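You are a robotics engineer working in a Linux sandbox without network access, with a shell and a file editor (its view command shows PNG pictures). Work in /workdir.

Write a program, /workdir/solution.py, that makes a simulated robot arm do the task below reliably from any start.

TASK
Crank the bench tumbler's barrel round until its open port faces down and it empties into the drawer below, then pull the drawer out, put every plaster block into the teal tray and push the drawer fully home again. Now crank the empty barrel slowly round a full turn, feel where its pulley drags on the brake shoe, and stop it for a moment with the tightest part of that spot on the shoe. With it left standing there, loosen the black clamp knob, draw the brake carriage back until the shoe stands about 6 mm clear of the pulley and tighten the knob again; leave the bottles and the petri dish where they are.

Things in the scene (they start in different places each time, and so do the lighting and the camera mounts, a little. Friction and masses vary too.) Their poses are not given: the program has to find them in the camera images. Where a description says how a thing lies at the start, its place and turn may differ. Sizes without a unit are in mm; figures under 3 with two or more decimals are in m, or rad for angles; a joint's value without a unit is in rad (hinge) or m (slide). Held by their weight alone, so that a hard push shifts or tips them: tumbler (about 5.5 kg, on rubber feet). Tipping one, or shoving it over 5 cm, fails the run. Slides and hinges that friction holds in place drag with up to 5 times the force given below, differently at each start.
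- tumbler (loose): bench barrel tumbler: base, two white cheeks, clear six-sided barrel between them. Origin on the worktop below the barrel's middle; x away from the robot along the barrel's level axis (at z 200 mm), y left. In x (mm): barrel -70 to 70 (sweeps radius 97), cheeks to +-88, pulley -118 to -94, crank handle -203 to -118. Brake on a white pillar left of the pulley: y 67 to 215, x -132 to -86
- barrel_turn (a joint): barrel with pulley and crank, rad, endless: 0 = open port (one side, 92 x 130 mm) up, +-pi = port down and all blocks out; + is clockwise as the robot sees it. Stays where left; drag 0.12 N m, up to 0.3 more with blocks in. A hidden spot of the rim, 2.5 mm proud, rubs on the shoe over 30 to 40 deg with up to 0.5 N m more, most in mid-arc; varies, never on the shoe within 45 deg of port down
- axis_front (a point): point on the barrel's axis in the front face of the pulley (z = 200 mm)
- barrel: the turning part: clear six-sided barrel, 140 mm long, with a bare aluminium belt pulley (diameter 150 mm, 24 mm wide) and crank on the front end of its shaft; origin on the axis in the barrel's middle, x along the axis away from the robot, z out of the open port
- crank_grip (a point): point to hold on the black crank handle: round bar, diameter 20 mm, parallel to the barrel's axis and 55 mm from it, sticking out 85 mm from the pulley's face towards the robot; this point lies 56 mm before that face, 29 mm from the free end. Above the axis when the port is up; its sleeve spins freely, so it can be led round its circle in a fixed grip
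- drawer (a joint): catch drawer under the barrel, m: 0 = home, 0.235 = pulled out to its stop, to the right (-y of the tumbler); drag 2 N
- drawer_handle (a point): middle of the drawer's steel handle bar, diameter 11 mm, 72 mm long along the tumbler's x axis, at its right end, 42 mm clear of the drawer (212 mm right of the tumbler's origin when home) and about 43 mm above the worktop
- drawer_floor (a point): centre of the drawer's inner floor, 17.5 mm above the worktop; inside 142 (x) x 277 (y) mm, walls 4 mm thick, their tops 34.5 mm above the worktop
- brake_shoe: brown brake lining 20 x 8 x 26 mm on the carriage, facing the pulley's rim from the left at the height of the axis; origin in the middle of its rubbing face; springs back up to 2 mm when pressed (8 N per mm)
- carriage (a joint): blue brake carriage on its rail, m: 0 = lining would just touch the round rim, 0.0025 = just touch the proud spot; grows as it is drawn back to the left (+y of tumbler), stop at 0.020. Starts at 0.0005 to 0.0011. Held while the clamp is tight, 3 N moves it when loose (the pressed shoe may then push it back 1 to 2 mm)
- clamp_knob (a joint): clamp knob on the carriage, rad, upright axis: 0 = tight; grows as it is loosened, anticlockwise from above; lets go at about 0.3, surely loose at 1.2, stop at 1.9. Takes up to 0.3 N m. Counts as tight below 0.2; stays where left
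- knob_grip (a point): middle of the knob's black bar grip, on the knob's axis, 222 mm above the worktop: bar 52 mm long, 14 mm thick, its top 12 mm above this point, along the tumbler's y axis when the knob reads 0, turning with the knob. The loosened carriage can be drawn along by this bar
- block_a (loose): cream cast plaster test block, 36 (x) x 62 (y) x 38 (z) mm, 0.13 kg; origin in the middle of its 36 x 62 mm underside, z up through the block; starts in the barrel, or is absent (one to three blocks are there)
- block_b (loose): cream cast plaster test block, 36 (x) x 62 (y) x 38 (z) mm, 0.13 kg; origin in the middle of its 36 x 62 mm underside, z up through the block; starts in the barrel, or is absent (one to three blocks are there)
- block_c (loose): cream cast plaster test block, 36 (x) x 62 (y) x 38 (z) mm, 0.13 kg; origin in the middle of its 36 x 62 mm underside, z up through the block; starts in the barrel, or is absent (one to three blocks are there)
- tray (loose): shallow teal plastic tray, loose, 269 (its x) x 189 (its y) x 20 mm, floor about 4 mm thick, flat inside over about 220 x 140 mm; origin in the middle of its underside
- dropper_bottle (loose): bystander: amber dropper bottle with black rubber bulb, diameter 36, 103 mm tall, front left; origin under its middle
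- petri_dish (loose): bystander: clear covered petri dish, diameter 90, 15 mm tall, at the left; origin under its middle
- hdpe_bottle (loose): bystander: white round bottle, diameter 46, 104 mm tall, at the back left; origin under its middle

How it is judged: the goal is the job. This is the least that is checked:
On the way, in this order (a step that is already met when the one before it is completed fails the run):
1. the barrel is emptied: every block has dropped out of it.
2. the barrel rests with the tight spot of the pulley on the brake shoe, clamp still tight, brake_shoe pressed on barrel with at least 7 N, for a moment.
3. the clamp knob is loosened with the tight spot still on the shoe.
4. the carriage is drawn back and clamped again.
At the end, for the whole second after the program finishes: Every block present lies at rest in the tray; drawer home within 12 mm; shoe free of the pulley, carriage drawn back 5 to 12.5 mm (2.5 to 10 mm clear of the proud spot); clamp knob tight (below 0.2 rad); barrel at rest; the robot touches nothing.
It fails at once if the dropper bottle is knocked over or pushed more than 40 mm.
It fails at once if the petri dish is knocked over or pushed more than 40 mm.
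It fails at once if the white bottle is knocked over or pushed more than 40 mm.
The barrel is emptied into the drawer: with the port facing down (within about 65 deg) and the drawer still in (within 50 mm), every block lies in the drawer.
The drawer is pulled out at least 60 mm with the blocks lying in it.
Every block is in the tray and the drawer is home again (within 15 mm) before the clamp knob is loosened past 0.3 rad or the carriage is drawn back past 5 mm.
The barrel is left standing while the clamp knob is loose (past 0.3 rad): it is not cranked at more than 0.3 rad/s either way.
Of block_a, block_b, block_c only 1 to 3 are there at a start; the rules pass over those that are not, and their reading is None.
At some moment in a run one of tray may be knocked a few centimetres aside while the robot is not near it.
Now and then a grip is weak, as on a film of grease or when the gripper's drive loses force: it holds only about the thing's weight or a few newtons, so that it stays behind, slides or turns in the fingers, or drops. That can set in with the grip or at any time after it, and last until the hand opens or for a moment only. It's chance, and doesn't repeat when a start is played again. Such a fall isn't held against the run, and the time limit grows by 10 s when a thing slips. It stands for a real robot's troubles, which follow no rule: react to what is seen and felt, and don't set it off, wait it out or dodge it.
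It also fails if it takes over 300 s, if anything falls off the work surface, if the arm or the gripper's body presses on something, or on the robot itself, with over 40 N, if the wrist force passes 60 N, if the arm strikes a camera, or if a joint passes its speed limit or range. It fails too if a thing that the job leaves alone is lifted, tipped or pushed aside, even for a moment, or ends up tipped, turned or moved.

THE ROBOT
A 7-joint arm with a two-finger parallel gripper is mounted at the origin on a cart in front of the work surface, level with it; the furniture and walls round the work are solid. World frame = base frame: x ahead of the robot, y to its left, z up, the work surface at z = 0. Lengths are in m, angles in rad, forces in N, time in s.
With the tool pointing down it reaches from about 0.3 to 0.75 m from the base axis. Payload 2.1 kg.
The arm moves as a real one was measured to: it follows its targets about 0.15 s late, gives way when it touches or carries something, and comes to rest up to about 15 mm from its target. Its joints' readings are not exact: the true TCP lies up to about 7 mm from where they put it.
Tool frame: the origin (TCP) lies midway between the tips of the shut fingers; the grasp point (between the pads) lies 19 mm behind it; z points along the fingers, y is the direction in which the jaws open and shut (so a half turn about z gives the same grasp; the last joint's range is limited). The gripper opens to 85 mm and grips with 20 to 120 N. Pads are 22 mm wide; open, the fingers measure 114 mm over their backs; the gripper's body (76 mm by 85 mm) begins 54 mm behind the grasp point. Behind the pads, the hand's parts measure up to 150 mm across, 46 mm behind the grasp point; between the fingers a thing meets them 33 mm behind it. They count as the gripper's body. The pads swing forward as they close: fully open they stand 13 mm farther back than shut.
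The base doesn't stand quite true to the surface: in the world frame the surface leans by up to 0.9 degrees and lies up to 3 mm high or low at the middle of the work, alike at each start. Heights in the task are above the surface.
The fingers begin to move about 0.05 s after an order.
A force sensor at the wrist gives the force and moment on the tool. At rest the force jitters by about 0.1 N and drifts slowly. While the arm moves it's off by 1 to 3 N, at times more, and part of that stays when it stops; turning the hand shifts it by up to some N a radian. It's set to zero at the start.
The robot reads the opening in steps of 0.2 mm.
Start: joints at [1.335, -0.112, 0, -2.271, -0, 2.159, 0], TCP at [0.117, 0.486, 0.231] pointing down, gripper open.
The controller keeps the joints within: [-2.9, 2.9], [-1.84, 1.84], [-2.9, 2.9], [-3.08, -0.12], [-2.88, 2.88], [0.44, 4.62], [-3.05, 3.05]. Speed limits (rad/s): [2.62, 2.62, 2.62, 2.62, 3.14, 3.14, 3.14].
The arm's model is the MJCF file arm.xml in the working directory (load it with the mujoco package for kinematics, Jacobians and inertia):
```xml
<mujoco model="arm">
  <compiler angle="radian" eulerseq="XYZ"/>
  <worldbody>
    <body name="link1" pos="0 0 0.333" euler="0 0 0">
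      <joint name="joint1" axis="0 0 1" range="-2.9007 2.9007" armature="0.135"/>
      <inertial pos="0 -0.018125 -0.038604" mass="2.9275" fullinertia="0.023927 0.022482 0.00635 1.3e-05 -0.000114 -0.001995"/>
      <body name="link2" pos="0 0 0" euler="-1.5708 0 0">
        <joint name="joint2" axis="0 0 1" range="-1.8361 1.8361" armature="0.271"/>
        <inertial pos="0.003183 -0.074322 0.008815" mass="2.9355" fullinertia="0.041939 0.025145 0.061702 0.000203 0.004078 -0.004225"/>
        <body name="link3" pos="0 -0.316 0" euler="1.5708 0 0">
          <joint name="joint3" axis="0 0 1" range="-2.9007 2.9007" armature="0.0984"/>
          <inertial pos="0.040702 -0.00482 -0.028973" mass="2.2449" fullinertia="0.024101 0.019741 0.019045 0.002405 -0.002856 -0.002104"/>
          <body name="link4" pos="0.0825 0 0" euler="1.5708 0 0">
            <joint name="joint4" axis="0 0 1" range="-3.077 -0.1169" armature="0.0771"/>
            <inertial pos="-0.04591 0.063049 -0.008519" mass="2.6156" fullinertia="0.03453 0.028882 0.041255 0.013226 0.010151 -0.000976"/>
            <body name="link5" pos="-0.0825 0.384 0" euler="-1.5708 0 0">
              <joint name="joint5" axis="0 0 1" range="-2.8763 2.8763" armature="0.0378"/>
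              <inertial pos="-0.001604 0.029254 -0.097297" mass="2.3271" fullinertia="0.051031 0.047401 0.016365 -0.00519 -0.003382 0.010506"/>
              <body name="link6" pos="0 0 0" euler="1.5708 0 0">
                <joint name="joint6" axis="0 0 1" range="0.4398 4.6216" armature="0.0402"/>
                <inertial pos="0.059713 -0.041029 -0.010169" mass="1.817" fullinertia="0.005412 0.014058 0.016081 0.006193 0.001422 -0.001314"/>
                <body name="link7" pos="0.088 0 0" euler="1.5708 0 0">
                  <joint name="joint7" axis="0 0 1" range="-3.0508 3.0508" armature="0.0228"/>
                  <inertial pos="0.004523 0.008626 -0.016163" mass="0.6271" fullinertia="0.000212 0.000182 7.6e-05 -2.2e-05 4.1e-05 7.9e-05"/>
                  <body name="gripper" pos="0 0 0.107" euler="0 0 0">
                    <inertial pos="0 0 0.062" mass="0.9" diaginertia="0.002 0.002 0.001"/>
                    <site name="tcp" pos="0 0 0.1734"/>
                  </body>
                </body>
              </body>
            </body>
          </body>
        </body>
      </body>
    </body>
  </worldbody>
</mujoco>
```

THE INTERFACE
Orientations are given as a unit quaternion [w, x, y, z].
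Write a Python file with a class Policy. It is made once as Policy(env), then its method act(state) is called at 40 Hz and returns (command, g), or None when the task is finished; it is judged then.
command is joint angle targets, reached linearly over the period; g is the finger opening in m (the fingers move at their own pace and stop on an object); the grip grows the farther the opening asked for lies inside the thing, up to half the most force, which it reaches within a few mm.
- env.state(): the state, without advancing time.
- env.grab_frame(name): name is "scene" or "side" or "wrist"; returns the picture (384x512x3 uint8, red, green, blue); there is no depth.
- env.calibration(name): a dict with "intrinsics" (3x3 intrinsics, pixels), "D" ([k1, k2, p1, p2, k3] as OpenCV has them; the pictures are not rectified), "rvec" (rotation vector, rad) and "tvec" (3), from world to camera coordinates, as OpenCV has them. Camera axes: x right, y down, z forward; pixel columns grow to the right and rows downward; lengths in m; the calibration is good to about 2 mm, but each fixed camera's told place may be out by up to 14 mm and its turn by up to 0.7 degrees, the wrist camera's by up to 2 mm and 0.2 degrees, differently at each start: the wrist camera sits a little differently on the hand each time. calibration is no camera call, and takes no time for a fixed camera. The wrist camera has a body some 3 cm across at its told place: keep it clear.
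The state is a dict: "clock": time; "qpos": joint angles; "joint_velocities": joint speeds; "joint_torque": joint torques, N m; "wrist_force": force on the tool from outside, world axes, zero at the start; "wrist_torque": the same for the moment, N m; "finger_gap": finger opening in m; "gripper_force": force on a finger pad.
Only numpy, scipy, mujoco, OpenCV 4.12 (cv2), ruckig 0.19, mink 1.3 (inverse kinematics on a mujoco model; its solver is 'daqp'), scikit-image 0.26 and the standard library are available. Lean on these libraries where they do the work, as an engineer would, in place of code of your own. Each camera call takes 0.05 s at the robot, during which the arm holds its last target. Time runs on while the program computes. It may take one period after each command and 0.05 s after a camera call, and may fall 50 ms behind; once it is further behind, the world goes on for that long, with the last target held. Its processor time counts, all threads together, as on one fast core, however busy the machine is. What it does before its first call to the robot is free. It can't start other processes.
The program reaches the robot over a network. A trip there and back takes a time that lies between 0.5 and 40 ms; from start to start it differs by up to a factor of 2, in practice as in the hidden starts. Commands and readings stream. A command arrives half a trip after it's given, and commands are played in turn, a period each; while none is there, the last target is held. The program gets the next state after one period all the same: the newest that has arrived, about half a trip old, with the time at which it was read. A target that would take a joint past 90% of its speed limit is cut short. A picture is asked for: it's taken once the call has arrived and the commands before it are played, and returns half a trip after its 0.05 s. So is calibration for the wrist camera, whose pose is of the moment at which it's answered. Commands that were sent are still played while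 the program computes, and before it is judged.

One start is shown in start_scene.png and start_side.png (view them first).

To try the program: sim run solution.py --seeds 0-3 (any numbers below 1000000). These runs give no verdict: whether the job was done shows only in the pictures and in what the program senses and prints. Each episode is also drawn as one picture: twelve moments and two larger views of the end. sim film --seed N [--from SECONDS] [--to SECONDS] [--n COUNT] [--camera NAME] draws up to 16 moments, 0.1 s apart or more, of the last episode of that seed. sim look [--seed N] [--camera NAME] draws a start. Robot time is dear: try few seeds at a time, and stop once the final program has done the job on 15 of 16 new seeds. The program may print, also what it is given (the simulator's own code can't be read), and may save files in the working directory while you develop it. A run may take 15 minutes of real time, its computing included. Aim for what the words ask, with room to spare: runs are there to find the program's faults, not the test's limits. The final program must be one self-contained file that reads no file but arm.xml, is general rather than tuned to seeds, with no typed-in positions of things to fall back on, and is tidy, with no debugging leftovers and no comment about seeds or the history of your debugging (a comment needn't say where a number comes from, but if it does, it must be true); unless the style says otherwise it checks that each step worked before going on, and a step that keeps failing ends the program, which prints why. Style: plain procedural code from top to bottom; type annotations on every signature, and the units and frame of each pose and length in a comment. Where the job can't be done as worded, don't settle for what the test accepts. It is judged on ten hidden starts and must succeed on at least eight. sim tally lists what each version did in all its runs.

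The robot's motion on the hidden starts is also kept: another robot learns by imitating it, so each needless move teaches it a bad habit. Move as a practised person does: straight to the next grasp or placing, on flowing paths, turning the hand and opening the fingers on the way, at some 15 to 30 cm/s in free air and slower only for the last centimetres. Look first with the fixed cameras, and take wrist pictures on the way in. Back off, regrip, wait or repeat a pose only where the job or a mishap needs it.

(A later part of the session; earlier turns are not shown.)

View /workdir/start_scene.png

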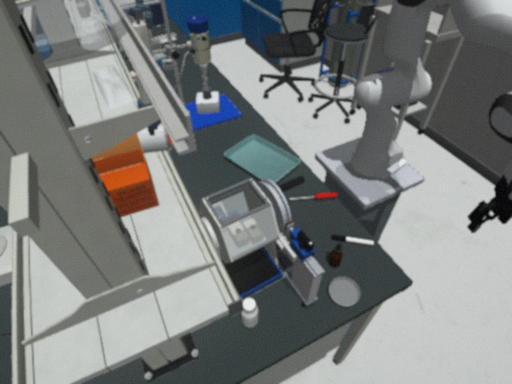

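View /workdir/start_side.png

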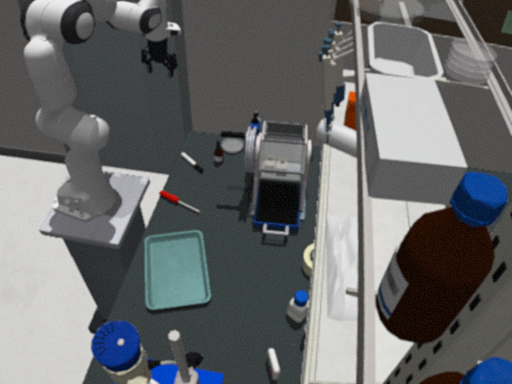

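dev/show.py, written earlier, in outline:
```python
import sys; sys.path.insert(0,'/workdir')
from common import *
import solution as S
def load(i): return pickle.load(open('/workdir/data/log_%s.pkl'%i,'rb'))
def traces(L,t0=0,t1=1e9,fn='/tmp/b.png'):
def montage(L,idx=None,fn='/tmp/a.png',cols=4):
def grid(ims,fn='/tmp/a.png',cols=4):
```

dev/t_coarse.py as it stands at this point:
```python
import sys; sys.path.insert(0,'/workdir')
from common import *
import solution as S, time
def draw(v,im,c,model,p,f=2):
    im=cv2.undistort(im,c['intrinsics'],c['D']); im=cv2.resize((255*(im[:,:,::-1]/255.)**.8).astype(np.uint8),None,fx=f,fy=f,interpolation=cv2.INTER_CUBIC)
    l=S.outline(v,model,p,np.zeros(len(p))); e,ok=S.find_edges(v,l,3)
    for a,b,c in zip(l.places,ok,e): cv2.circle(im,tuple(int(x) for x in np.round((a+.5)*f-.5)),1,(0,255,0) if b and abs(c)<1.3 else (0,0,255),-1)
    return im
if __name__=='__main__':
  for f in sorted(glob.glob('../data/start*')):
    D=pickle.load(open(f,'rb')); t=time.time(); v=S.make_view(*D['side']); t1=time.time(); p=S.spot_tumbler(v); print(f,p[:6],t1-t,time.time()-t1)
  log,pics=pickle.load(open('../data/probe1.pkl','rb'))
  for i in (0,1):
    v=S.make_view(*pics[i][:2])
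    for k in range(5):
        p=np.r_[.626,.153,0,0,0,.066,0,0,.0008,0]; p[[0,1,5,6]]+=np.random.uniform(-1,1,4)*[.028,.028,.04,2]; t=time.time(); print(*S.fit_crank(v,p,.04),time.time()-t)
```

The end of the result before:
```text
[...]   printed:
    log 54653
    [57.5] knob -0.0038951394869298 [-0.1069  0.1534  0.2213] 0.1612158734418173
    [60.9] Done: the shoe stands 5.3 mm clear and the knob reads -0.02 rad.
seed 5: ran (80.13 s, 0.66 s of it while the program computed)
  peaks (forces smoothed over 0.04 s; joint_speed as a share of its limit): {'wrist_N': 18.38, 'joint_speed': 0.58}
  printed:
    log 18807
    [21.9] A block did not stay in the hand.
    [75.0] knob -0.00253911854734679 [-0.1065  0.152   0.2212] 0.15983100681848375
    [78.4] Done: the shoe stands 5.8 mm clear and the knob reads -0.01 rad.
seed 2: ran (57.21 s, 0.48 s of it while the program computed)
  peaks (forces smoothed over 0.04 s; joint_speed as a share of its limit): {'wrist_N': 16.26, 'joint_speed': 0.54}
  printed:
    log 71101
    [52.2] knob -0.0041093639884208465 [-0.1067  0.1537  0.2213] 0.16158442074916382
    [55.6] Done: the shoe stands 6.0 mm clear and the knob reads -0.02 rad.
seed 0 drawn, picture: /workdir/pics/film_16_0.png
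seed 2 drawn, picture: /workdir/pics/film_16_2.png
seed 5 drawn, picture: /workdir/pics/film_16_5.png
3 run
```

```bash
cd /workdir/dev; python show.py 18807 7 40 | cut -c1-230; python -c "
from show import *
from t_coarse import draw
ims=[]
for i in ('54653','71101'):
  L=load(i); summary(L)
for i in ('54653','71101','18807'):
  L=load(i)
  for c in [c for c in L['calls'] if c[0]=='find_blocks'][:2]:
    _,im,cal,_=L['pics'][c[1]]; ims.append(draw(S.make_view(im,cal),im,cal,lambda x:S.drawer_parts(c[2][2])+[(S.to_world(b,S.BLOCK_CORNERS),S.CREAM) for b,_ in c[3]],c[2][2])[:600])
grid(ims,'/tmp/c.png',2)
" | cut -c1-230
```

View /tmp/c.png

View /tmp/b.png

View /workdir/pics/film_16_5.png

```text
  0.0 spot_tumbler pic 0 [ 0.593   0.069   0.      0.      0.     -0.      0.      0.      0.0008  0.    ] 0.06s
  2.6 fit_crank pic 1 [ 0.6042  0.045   0.0039 -0.0029 -0.0008 -0.041  -0.0697  0.      0.0008  0.    ] 0.7235772357723578 0.43s
  4.5 lead -0.070->3.142 end 3.1985 '' dur 3.0 drag med 4.9 max 15.7
  7.8 find_tray pic 2 [ 0.4131 -0.2328  0.      0.      0.      2.9304] 0.06s
  7.8 drawer_room pic 2 0.019184336456436024 0.00s
  7.8 drawer_room pic 2 0.017490837709914192 0.00s
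  7.8 drawer_room pic 2 0.020972945617033445 0.00s
  7.8 drawer_room pic 2 0.02903985491949959 0.00s
  7.8 drawer_room pic 2 0.027861644564490612 0.00s
  7.8 drawer_room pic 2 0.05222996183420203 0.00s
  7.8 drawer_room pic 2 0.0591941776484404 0.00s
  7.8 drawer_room pic 2 0.038895373382563186 0.00s
  7.8 drawer_room pic 2 0.03653895267254523 0.00s
  7.8 drawer_room pic 2 0.052392255464077025 0.00s
  7.8 drawer_room pic 2 0.06283857918543465 0.00s
  7.8 drawer_room pic 2 0.04875089184562678 0.00s
  7.8 drawer_room pic 2 0.0816488836514094 0.00s
  7.8 drawer_room pic 2 0.05255454909395202 0.00s
  7.8 drawer_room pic 2 0.06648298072242889 0.00s
  7.8 drawer_room pic 2 0.05860641030869043 0.00s
  7.8 drawer_room pic 2 0.09032619175946402 0.00s
  7.8 drawer_room pic 2 0.05271684272382704 0.00s
  7.8 drawer_room pic 2 0.07012738225942308 0.00s
  7.8 drawer_room pic 2 0.06846192877175403 0.00s
  7.8 drawer_room pic 2 0.1008592922439154 0.00s
  7.8 drawer_room pic 2 inf 0.00s
 11.7 find_tray pic 3 [ 0.3412 -0.2235  0.      0.      0.      2.8622] 0.09s
 11.7 drawer_room pic 3 inf 0.01s
 13.9 fit_drawer pic 4 [ 0.607   0.0449  0.0013 -0.0021 -0.0006 -0.0388  3.1985 -0.0085  0.0008  0.    ] 0.3850574712643678 0.02s
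 15.5 lead 0.000->0.200 end 0.2023 '' dur 1.8 drag med 4.6 max 6.7
 19.2 fit_drawer pic 5 [ 0.6077  0.0533 -0.0004 -0.0013 -0.0004 -0.0409  3.1985  0.2056  0.0008  0.    ] 0.7317073170731707 0.02s
 19.2 blocks pic 5 [([0.595, -0.231, 0.036, 0.0, -0.0, -0.028], 0.44), ([0.557, -0.228, 0.036, -0.0, -0.0, -0.033], 0.43), ([0.636, -0.23, 0.036, 0.0, -0.0, -0.025], 0.41)] 0.12s
 19.2 grasp [ 0.5572 -0.2277  0.0386 -0.     -0.     -0.0331] 0.062 0.084 0.07s
 21.0 find_tray pic 6 [ 0.34   -0.2235  0.      0.      0.      2.8656] 0.06s
 21.0 free_place pic 6 [0.068 0.    0.004] 0.00s
 23.0 find_tray pic 8 [ 0.34   -0.2235  0.      0.      0.      2.8669] 0.10s
 23.0 blocks pic 8 [([0.556, -0.234, 0.036, 0.0, 0.0, -0.03], 0.7), ([0.634, -0.233, 0.036, -0.0, -0.0, -0.025], 0.51), ([0.596, -0.234, 0.036, 0.0, -0.0, -0.005], 0.37)] 0.17s
 23.0 grasp [ 0.556  -0.2335  0.0385 -0.     -0.     -0.0298] 0.062 0.084 0.06s
 25.2 find_tray pic 9 [ 0.3639 -0.2345  0.      0.      0.      2.9328] 0.12s
 25.2 free_place pic 9 [0.068 0.    0.004] 0.00s
 30.2 fit_drawer pic 10 [ 0.6084  0.0533 -0.0006 -0.0015 -0.0002 -0.0396  3.1985  0.2055  0.0008  0.    ] 0.8048780487804879 0.02s
 30.2 blocks pic 10 [([0.597, -0.231, 0.036, -0.0, -0.0, -0.035], 0.59), ([0.637, -0.228, 0.036, -0.0, -0.0, -0.033], 0.61)] 0.08s
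 30.2 grasp [ 0.5971 -0.2311  0.0384 -0.0002 -0.0063 -0.0353] 0.062 0.084 0.05s
 31.9 find_tray pic 11 [ 0.3638 -0.2347  0.      0.      0.      2.9252] 0.01s
 31.9 free_place pic 11 [ 0.016 -0.015  0.004] 0.00s
 36.7 fit_drawer pic 12 [ 0.6084  0.0533 -0.0007 -0.0018  0.0002 -0.0397  3.1985  0.2055  0.0008  0.    ] 0.774390243902439 0.02s
 36.7 blocks pic 12 [([0.637, -0.228, 0.036, -0.0, -0.0, -0.032], 0.61)] 0.04s
 36.7 grasp [ 0.6367 -0.2282  0.0384 -0.004  -0.1251 -0.032 ] 0.062 0.084 0.02s
 38.5 find_tray pic 13 [ 0.3631 -0.2347  0.      0.      0.      2.9161] 0.01s
 38.5 free_place pic 13 [-0.04   0.     0.004] 0.00s
 43.0 fit_drawer pic 14 [ 0.6103  0.0532 -0.0019 -0.0007  0.0005 -0.0369  3.1985  0.2035  0.0008  0.    ] 0.46551724137931033 0.02s
 44.6 lead 0.203->-0.006 end -0.0039 '' dur 2.8 drag med 5.6 max 11.7
 50.1 fit_crank pic 15 [ 0.6048  0.0501  0.0025 -0.0048 -0.0007 -0.0289  3.0911  0.      0.0008  0.    ] 0.5862068965517241 0.30s
 51.8 lead 3.091->9.374 end 9.3858 '' dur 11.0 drag med 3.3 max 13.2
 62.8 tight_spot pic 15 6.755396451143785 3.3618200840115504 9.60130630697077 0.00s
 62.8 lead 9.386->6.755 end 6.7612 '' dur 4.5 drag med 3.4 max 13.1
 70.2 fit_clamp pic 16 [ 0.6046  0.0472  0.0028 -0.0053 -0.0006 -0.0293  6.7612  0.      0.0008 -0.0179] 0.5612903225806452 0.10s
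 71.6 lead -0.018->1.571 end 1.5727 '' dur 1.8 drag med 1.0 max 1.2
 73.5 lead 0.152->0.160 end 0.1598 '' dur 1.6 drag med 7.7 max 11.0
 75.0 lead 1.573->-0.020 end -0.0176 '' dur 2.1 drag med 1.4 max 2.4
 78.4 fit_clamp pic 17 [ 0.6046  0.0472  0.0028 -0.0056 -0.0007 -0.0293  6.7612  0.      0.0083 -0.0131] 0.5534591194968553 0.06s
  0.0 spot_tumbler pic 0 [ 0.5552  0.1732  0.      0.      0.     -0.04    0.      0.      0.0008  0.    ] 0.16s
  2.4 fit_crank pic 1 [ 0.5777  0.1539  0.0058 -0.0053 -0.0007 -0.0842  0.0515  0.      0.0008  0.    ] 0.8 0.44s
  4.3 lead 0.052->3.142 end 3.2034 '' dur 2.9 drag med 4.0 max 16.8
  7.5 find_tray pic 2 [ 0.4582 -0.2917  0.      0.      0.      2.9659] 0.08s
  7.5 drawer_room pic 2 0.16047546875738192 0.00s
  9.8 fit_drawer pic 3 [ 0.5767  0.1538  0.0038 -0.0049 -0.0006 -0.0809  3.2034 -0.0089  0.0008  0.    ] 0.47126436781609193 0.03s
 11.4 lead 0.000->0.160 end 0.1618 '' dur 1.6 drag med 5.1 max 6.8
 14.9 fit_drawer pic 4 [ 0.5779  0.1626  0.002  -0.0055 -0.0009 -0.0816  3.2034  0.1655  0.0008  0.    ] 0.7378048780487805 0.02s
 14.9 blocks pic 4 [([0.598, -0.094, 0.039, -0.0, 0.0, 2.992], 0.59), ([0.518, -0.083, 0.039, -0.0, -0.0, -0.053], 0.7)] 0.06s
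 14.9 grasp [ 0.5177 -0.0831  0.0419 -0.     -0.     -0.0534] 0.062 0.084 0.04s
 16.8 find_tray pic 5 [ 0.4583 -0.2917  0.      0.      0.      2.9644] 0.00s
 16.8 free_place pic 5 [0.068 0.    0.004] 0.00s
 21.6 fit_drawer pic 6 [ 0.5781  0.1626  0.0016 -0.0065 -0.0011 -0.0816  3.2034  0.1654  0.0008  0.    ] 0.7560975609756098 0.02s
 21.6 blocks pic 6 [([0.598, -0.094, 0.039, -0.0, 0.0, 2.999], 0.67)] 0.02s
 21.6 grasp [ 0.5984 -0.0944  0.0419 -0.0015 -0.0101 -0.1429] 0.062 0.084 0.02s
 23.4 find_tray pic 7 [ 0.4584 -0.2918  0.      0.      0.      2.9658] 0.00s
 23.4 free_place pic 7 [0.008 0.    0.004] 0.00s
 27.7 fit_drawer pic 8 [ 0.5791  0.1625  0.0008 -0.0058 -0.0012 -0.0789  3.2034  0.1631  0.0008  0.    ] 0.47126436781609193 0.02s
 29.3 lead 0.163->-0.006 end -0.0036 '' dur 2.3 drag med 5.2 max 11.2
 34.3 fit_crank pic 9 [ 0.5753  0.1596  0.0059 -0.0069 -0.0004 -0.0715  3.1217  0.      0.0008  0.    ] 0.6931818181818182 0.32s
 36.0 lead 3.122->9.405 end 9.4148 '' dur 11.0 drag med 2.4 max 14.4
 47.0 tight_spot pic 9 4.6499325543727625 2.685015427077943 11.315412842263083 0.00s
 47.0 lead 9.415->10.933 end 10.9267 '' dur 3.0 drag med 3.0 max 13.8
 52.9 fit_clamp pic 10 [ 0.573   0.1547  0.0059 -0.0074 -0.0006 -0.0718 10.9267  0.      0.0008 -0.016 ] 0.445859872611465 0.06s
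 54.3 lead -0.016->1.571 end 1.5732 '' dur 1.9 drag med 1.2 max 1.3
 56.1 lead 0.154->0.162 end 0.1612 '' dur 1.4 drag med 5.8 max 8.0
 57.5 lead 1.573->-0.020 end -0.0176 '' dur 2.1 drag med 1.3 max 2.4
 60.9 fit_clamp pic 11 [ 0.573   0.1547  0.0059 -0.0075 -0.0003 -0.0718 10.9267  0.      0.0078 -0.018 ] 0.432258064516129 0.10s
  0.0 spot_tumbler pic 0 [ 0.662   0.174   0.      0.      0.     -0.04    0.      0.      0.0008  0.    ] 0.12s
  2.6 fit_crank pic 1 [ 0.6591  0.1443  0.0038 -0.0028 -0.0013 -0.0742  0.0189  0.      0.0008  0.    ] 0.7967479674796748 0.49s
  4.4 lead 0.019->3.142 end 3.1835 '' dur 3.0 drag med 4.3 max 6.3
  7.7 find_tray pic 2 [ 0.3859 -0.313   0.      0.      0.      0.0243] 0.08s
  7.7 drawer_room pic 2 inf 0.00s
 10.0 fit_drawer pic 3 [ 0.6599  0.1442  0.0028 -0.0026 -0.0014 -0.071   3.1835 -0.0085  0.0008  0.    ] 0.42528735632183906 0.02s
 11.6 lead 0.000->0.200 end 0.2019 '' dur 1.8 drag med 4.8 max 7.0
 15.3 fit_drawer pic 4 [ 0.6615  0.1528  0.0013 -0.0017 -0.0022 -0.0721  3.1835  0.204   0.0008  0.    ] 0.8282208588957055 0.02s
 15.3 blocks pic 4 [([0.683, -0.141, 0.038, 0.001, 0.0, 3.044], 0.64)] 0.02s
 15.3 grasp [ 0.6828 -0.1406  0.0405 -0.0255 -0.2608 -0.0976] 0.062 0.084 0.02s
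 17.1 find_tray pic 5 [ 0.3857 -0.3137  0.      0.      0.      0.031 ] 0.00s
 17.1 free_place pic 5 [0.068 0.    0.004] 0.00s
 21.9 fit_drawer pic 6 [ 0.6627  0.1526  0.0004 -0.001  -0.0021 -0.0688  3.1835  0.2033  0.0008  0.    ] 0.47701149425287354 0.02s
 23.4 lead 0.203->-0.006 end -0.0027 '' dur 2.4 drag med 5.9 max 12.2
 28.5 fit_crank pic 7 [ 0.6578  0.1493  0.0043 -0.0026 -0.0006 -0.0613  3.1032  0.      0.0008  0.    ] 0.6590909090909091 0.30s
 30.2 lead 3.103->9.386 end 9.3983 '' dur 11.0 drag med 3.6 max 16.4
 41.2 tight_spot pic 7 5.367299665643361 4.0671031029975655 12.124819844373272 0.00s
 41.2 lead 9.398->11.650 end 11.6447 '' dur 3.9 drag med 4.1 max 16.3
 47.8 fit_clamp pic 8 [ 0.6541  0.1441  0.0046 -0.003  -0.0003 -0.0619 11.6447  0.      0.0008 -0.0106] 0.6012658227848101 0.10s
 49.2 lead -0.011->1.571 end 1.5732 '' dur 1.9 drag med 1.2 max 1.4
 51.1 lead 0.155->0.162 end 0.1616 '' dur 1.1 drag med 5.0 max 6.0
 52.2 lead 1.573->-0.020 end -0.0174 '' dur 2.1 drag med 1.2 max 2.4
 55.6 fit_clamp pic 9 [ 0.6541  0.1441  0.0046 -0.0033 -0.0001 -0.0619 11.6447  0.      0.0085 -0.0154] 0.6163522012578616 0.08s
```

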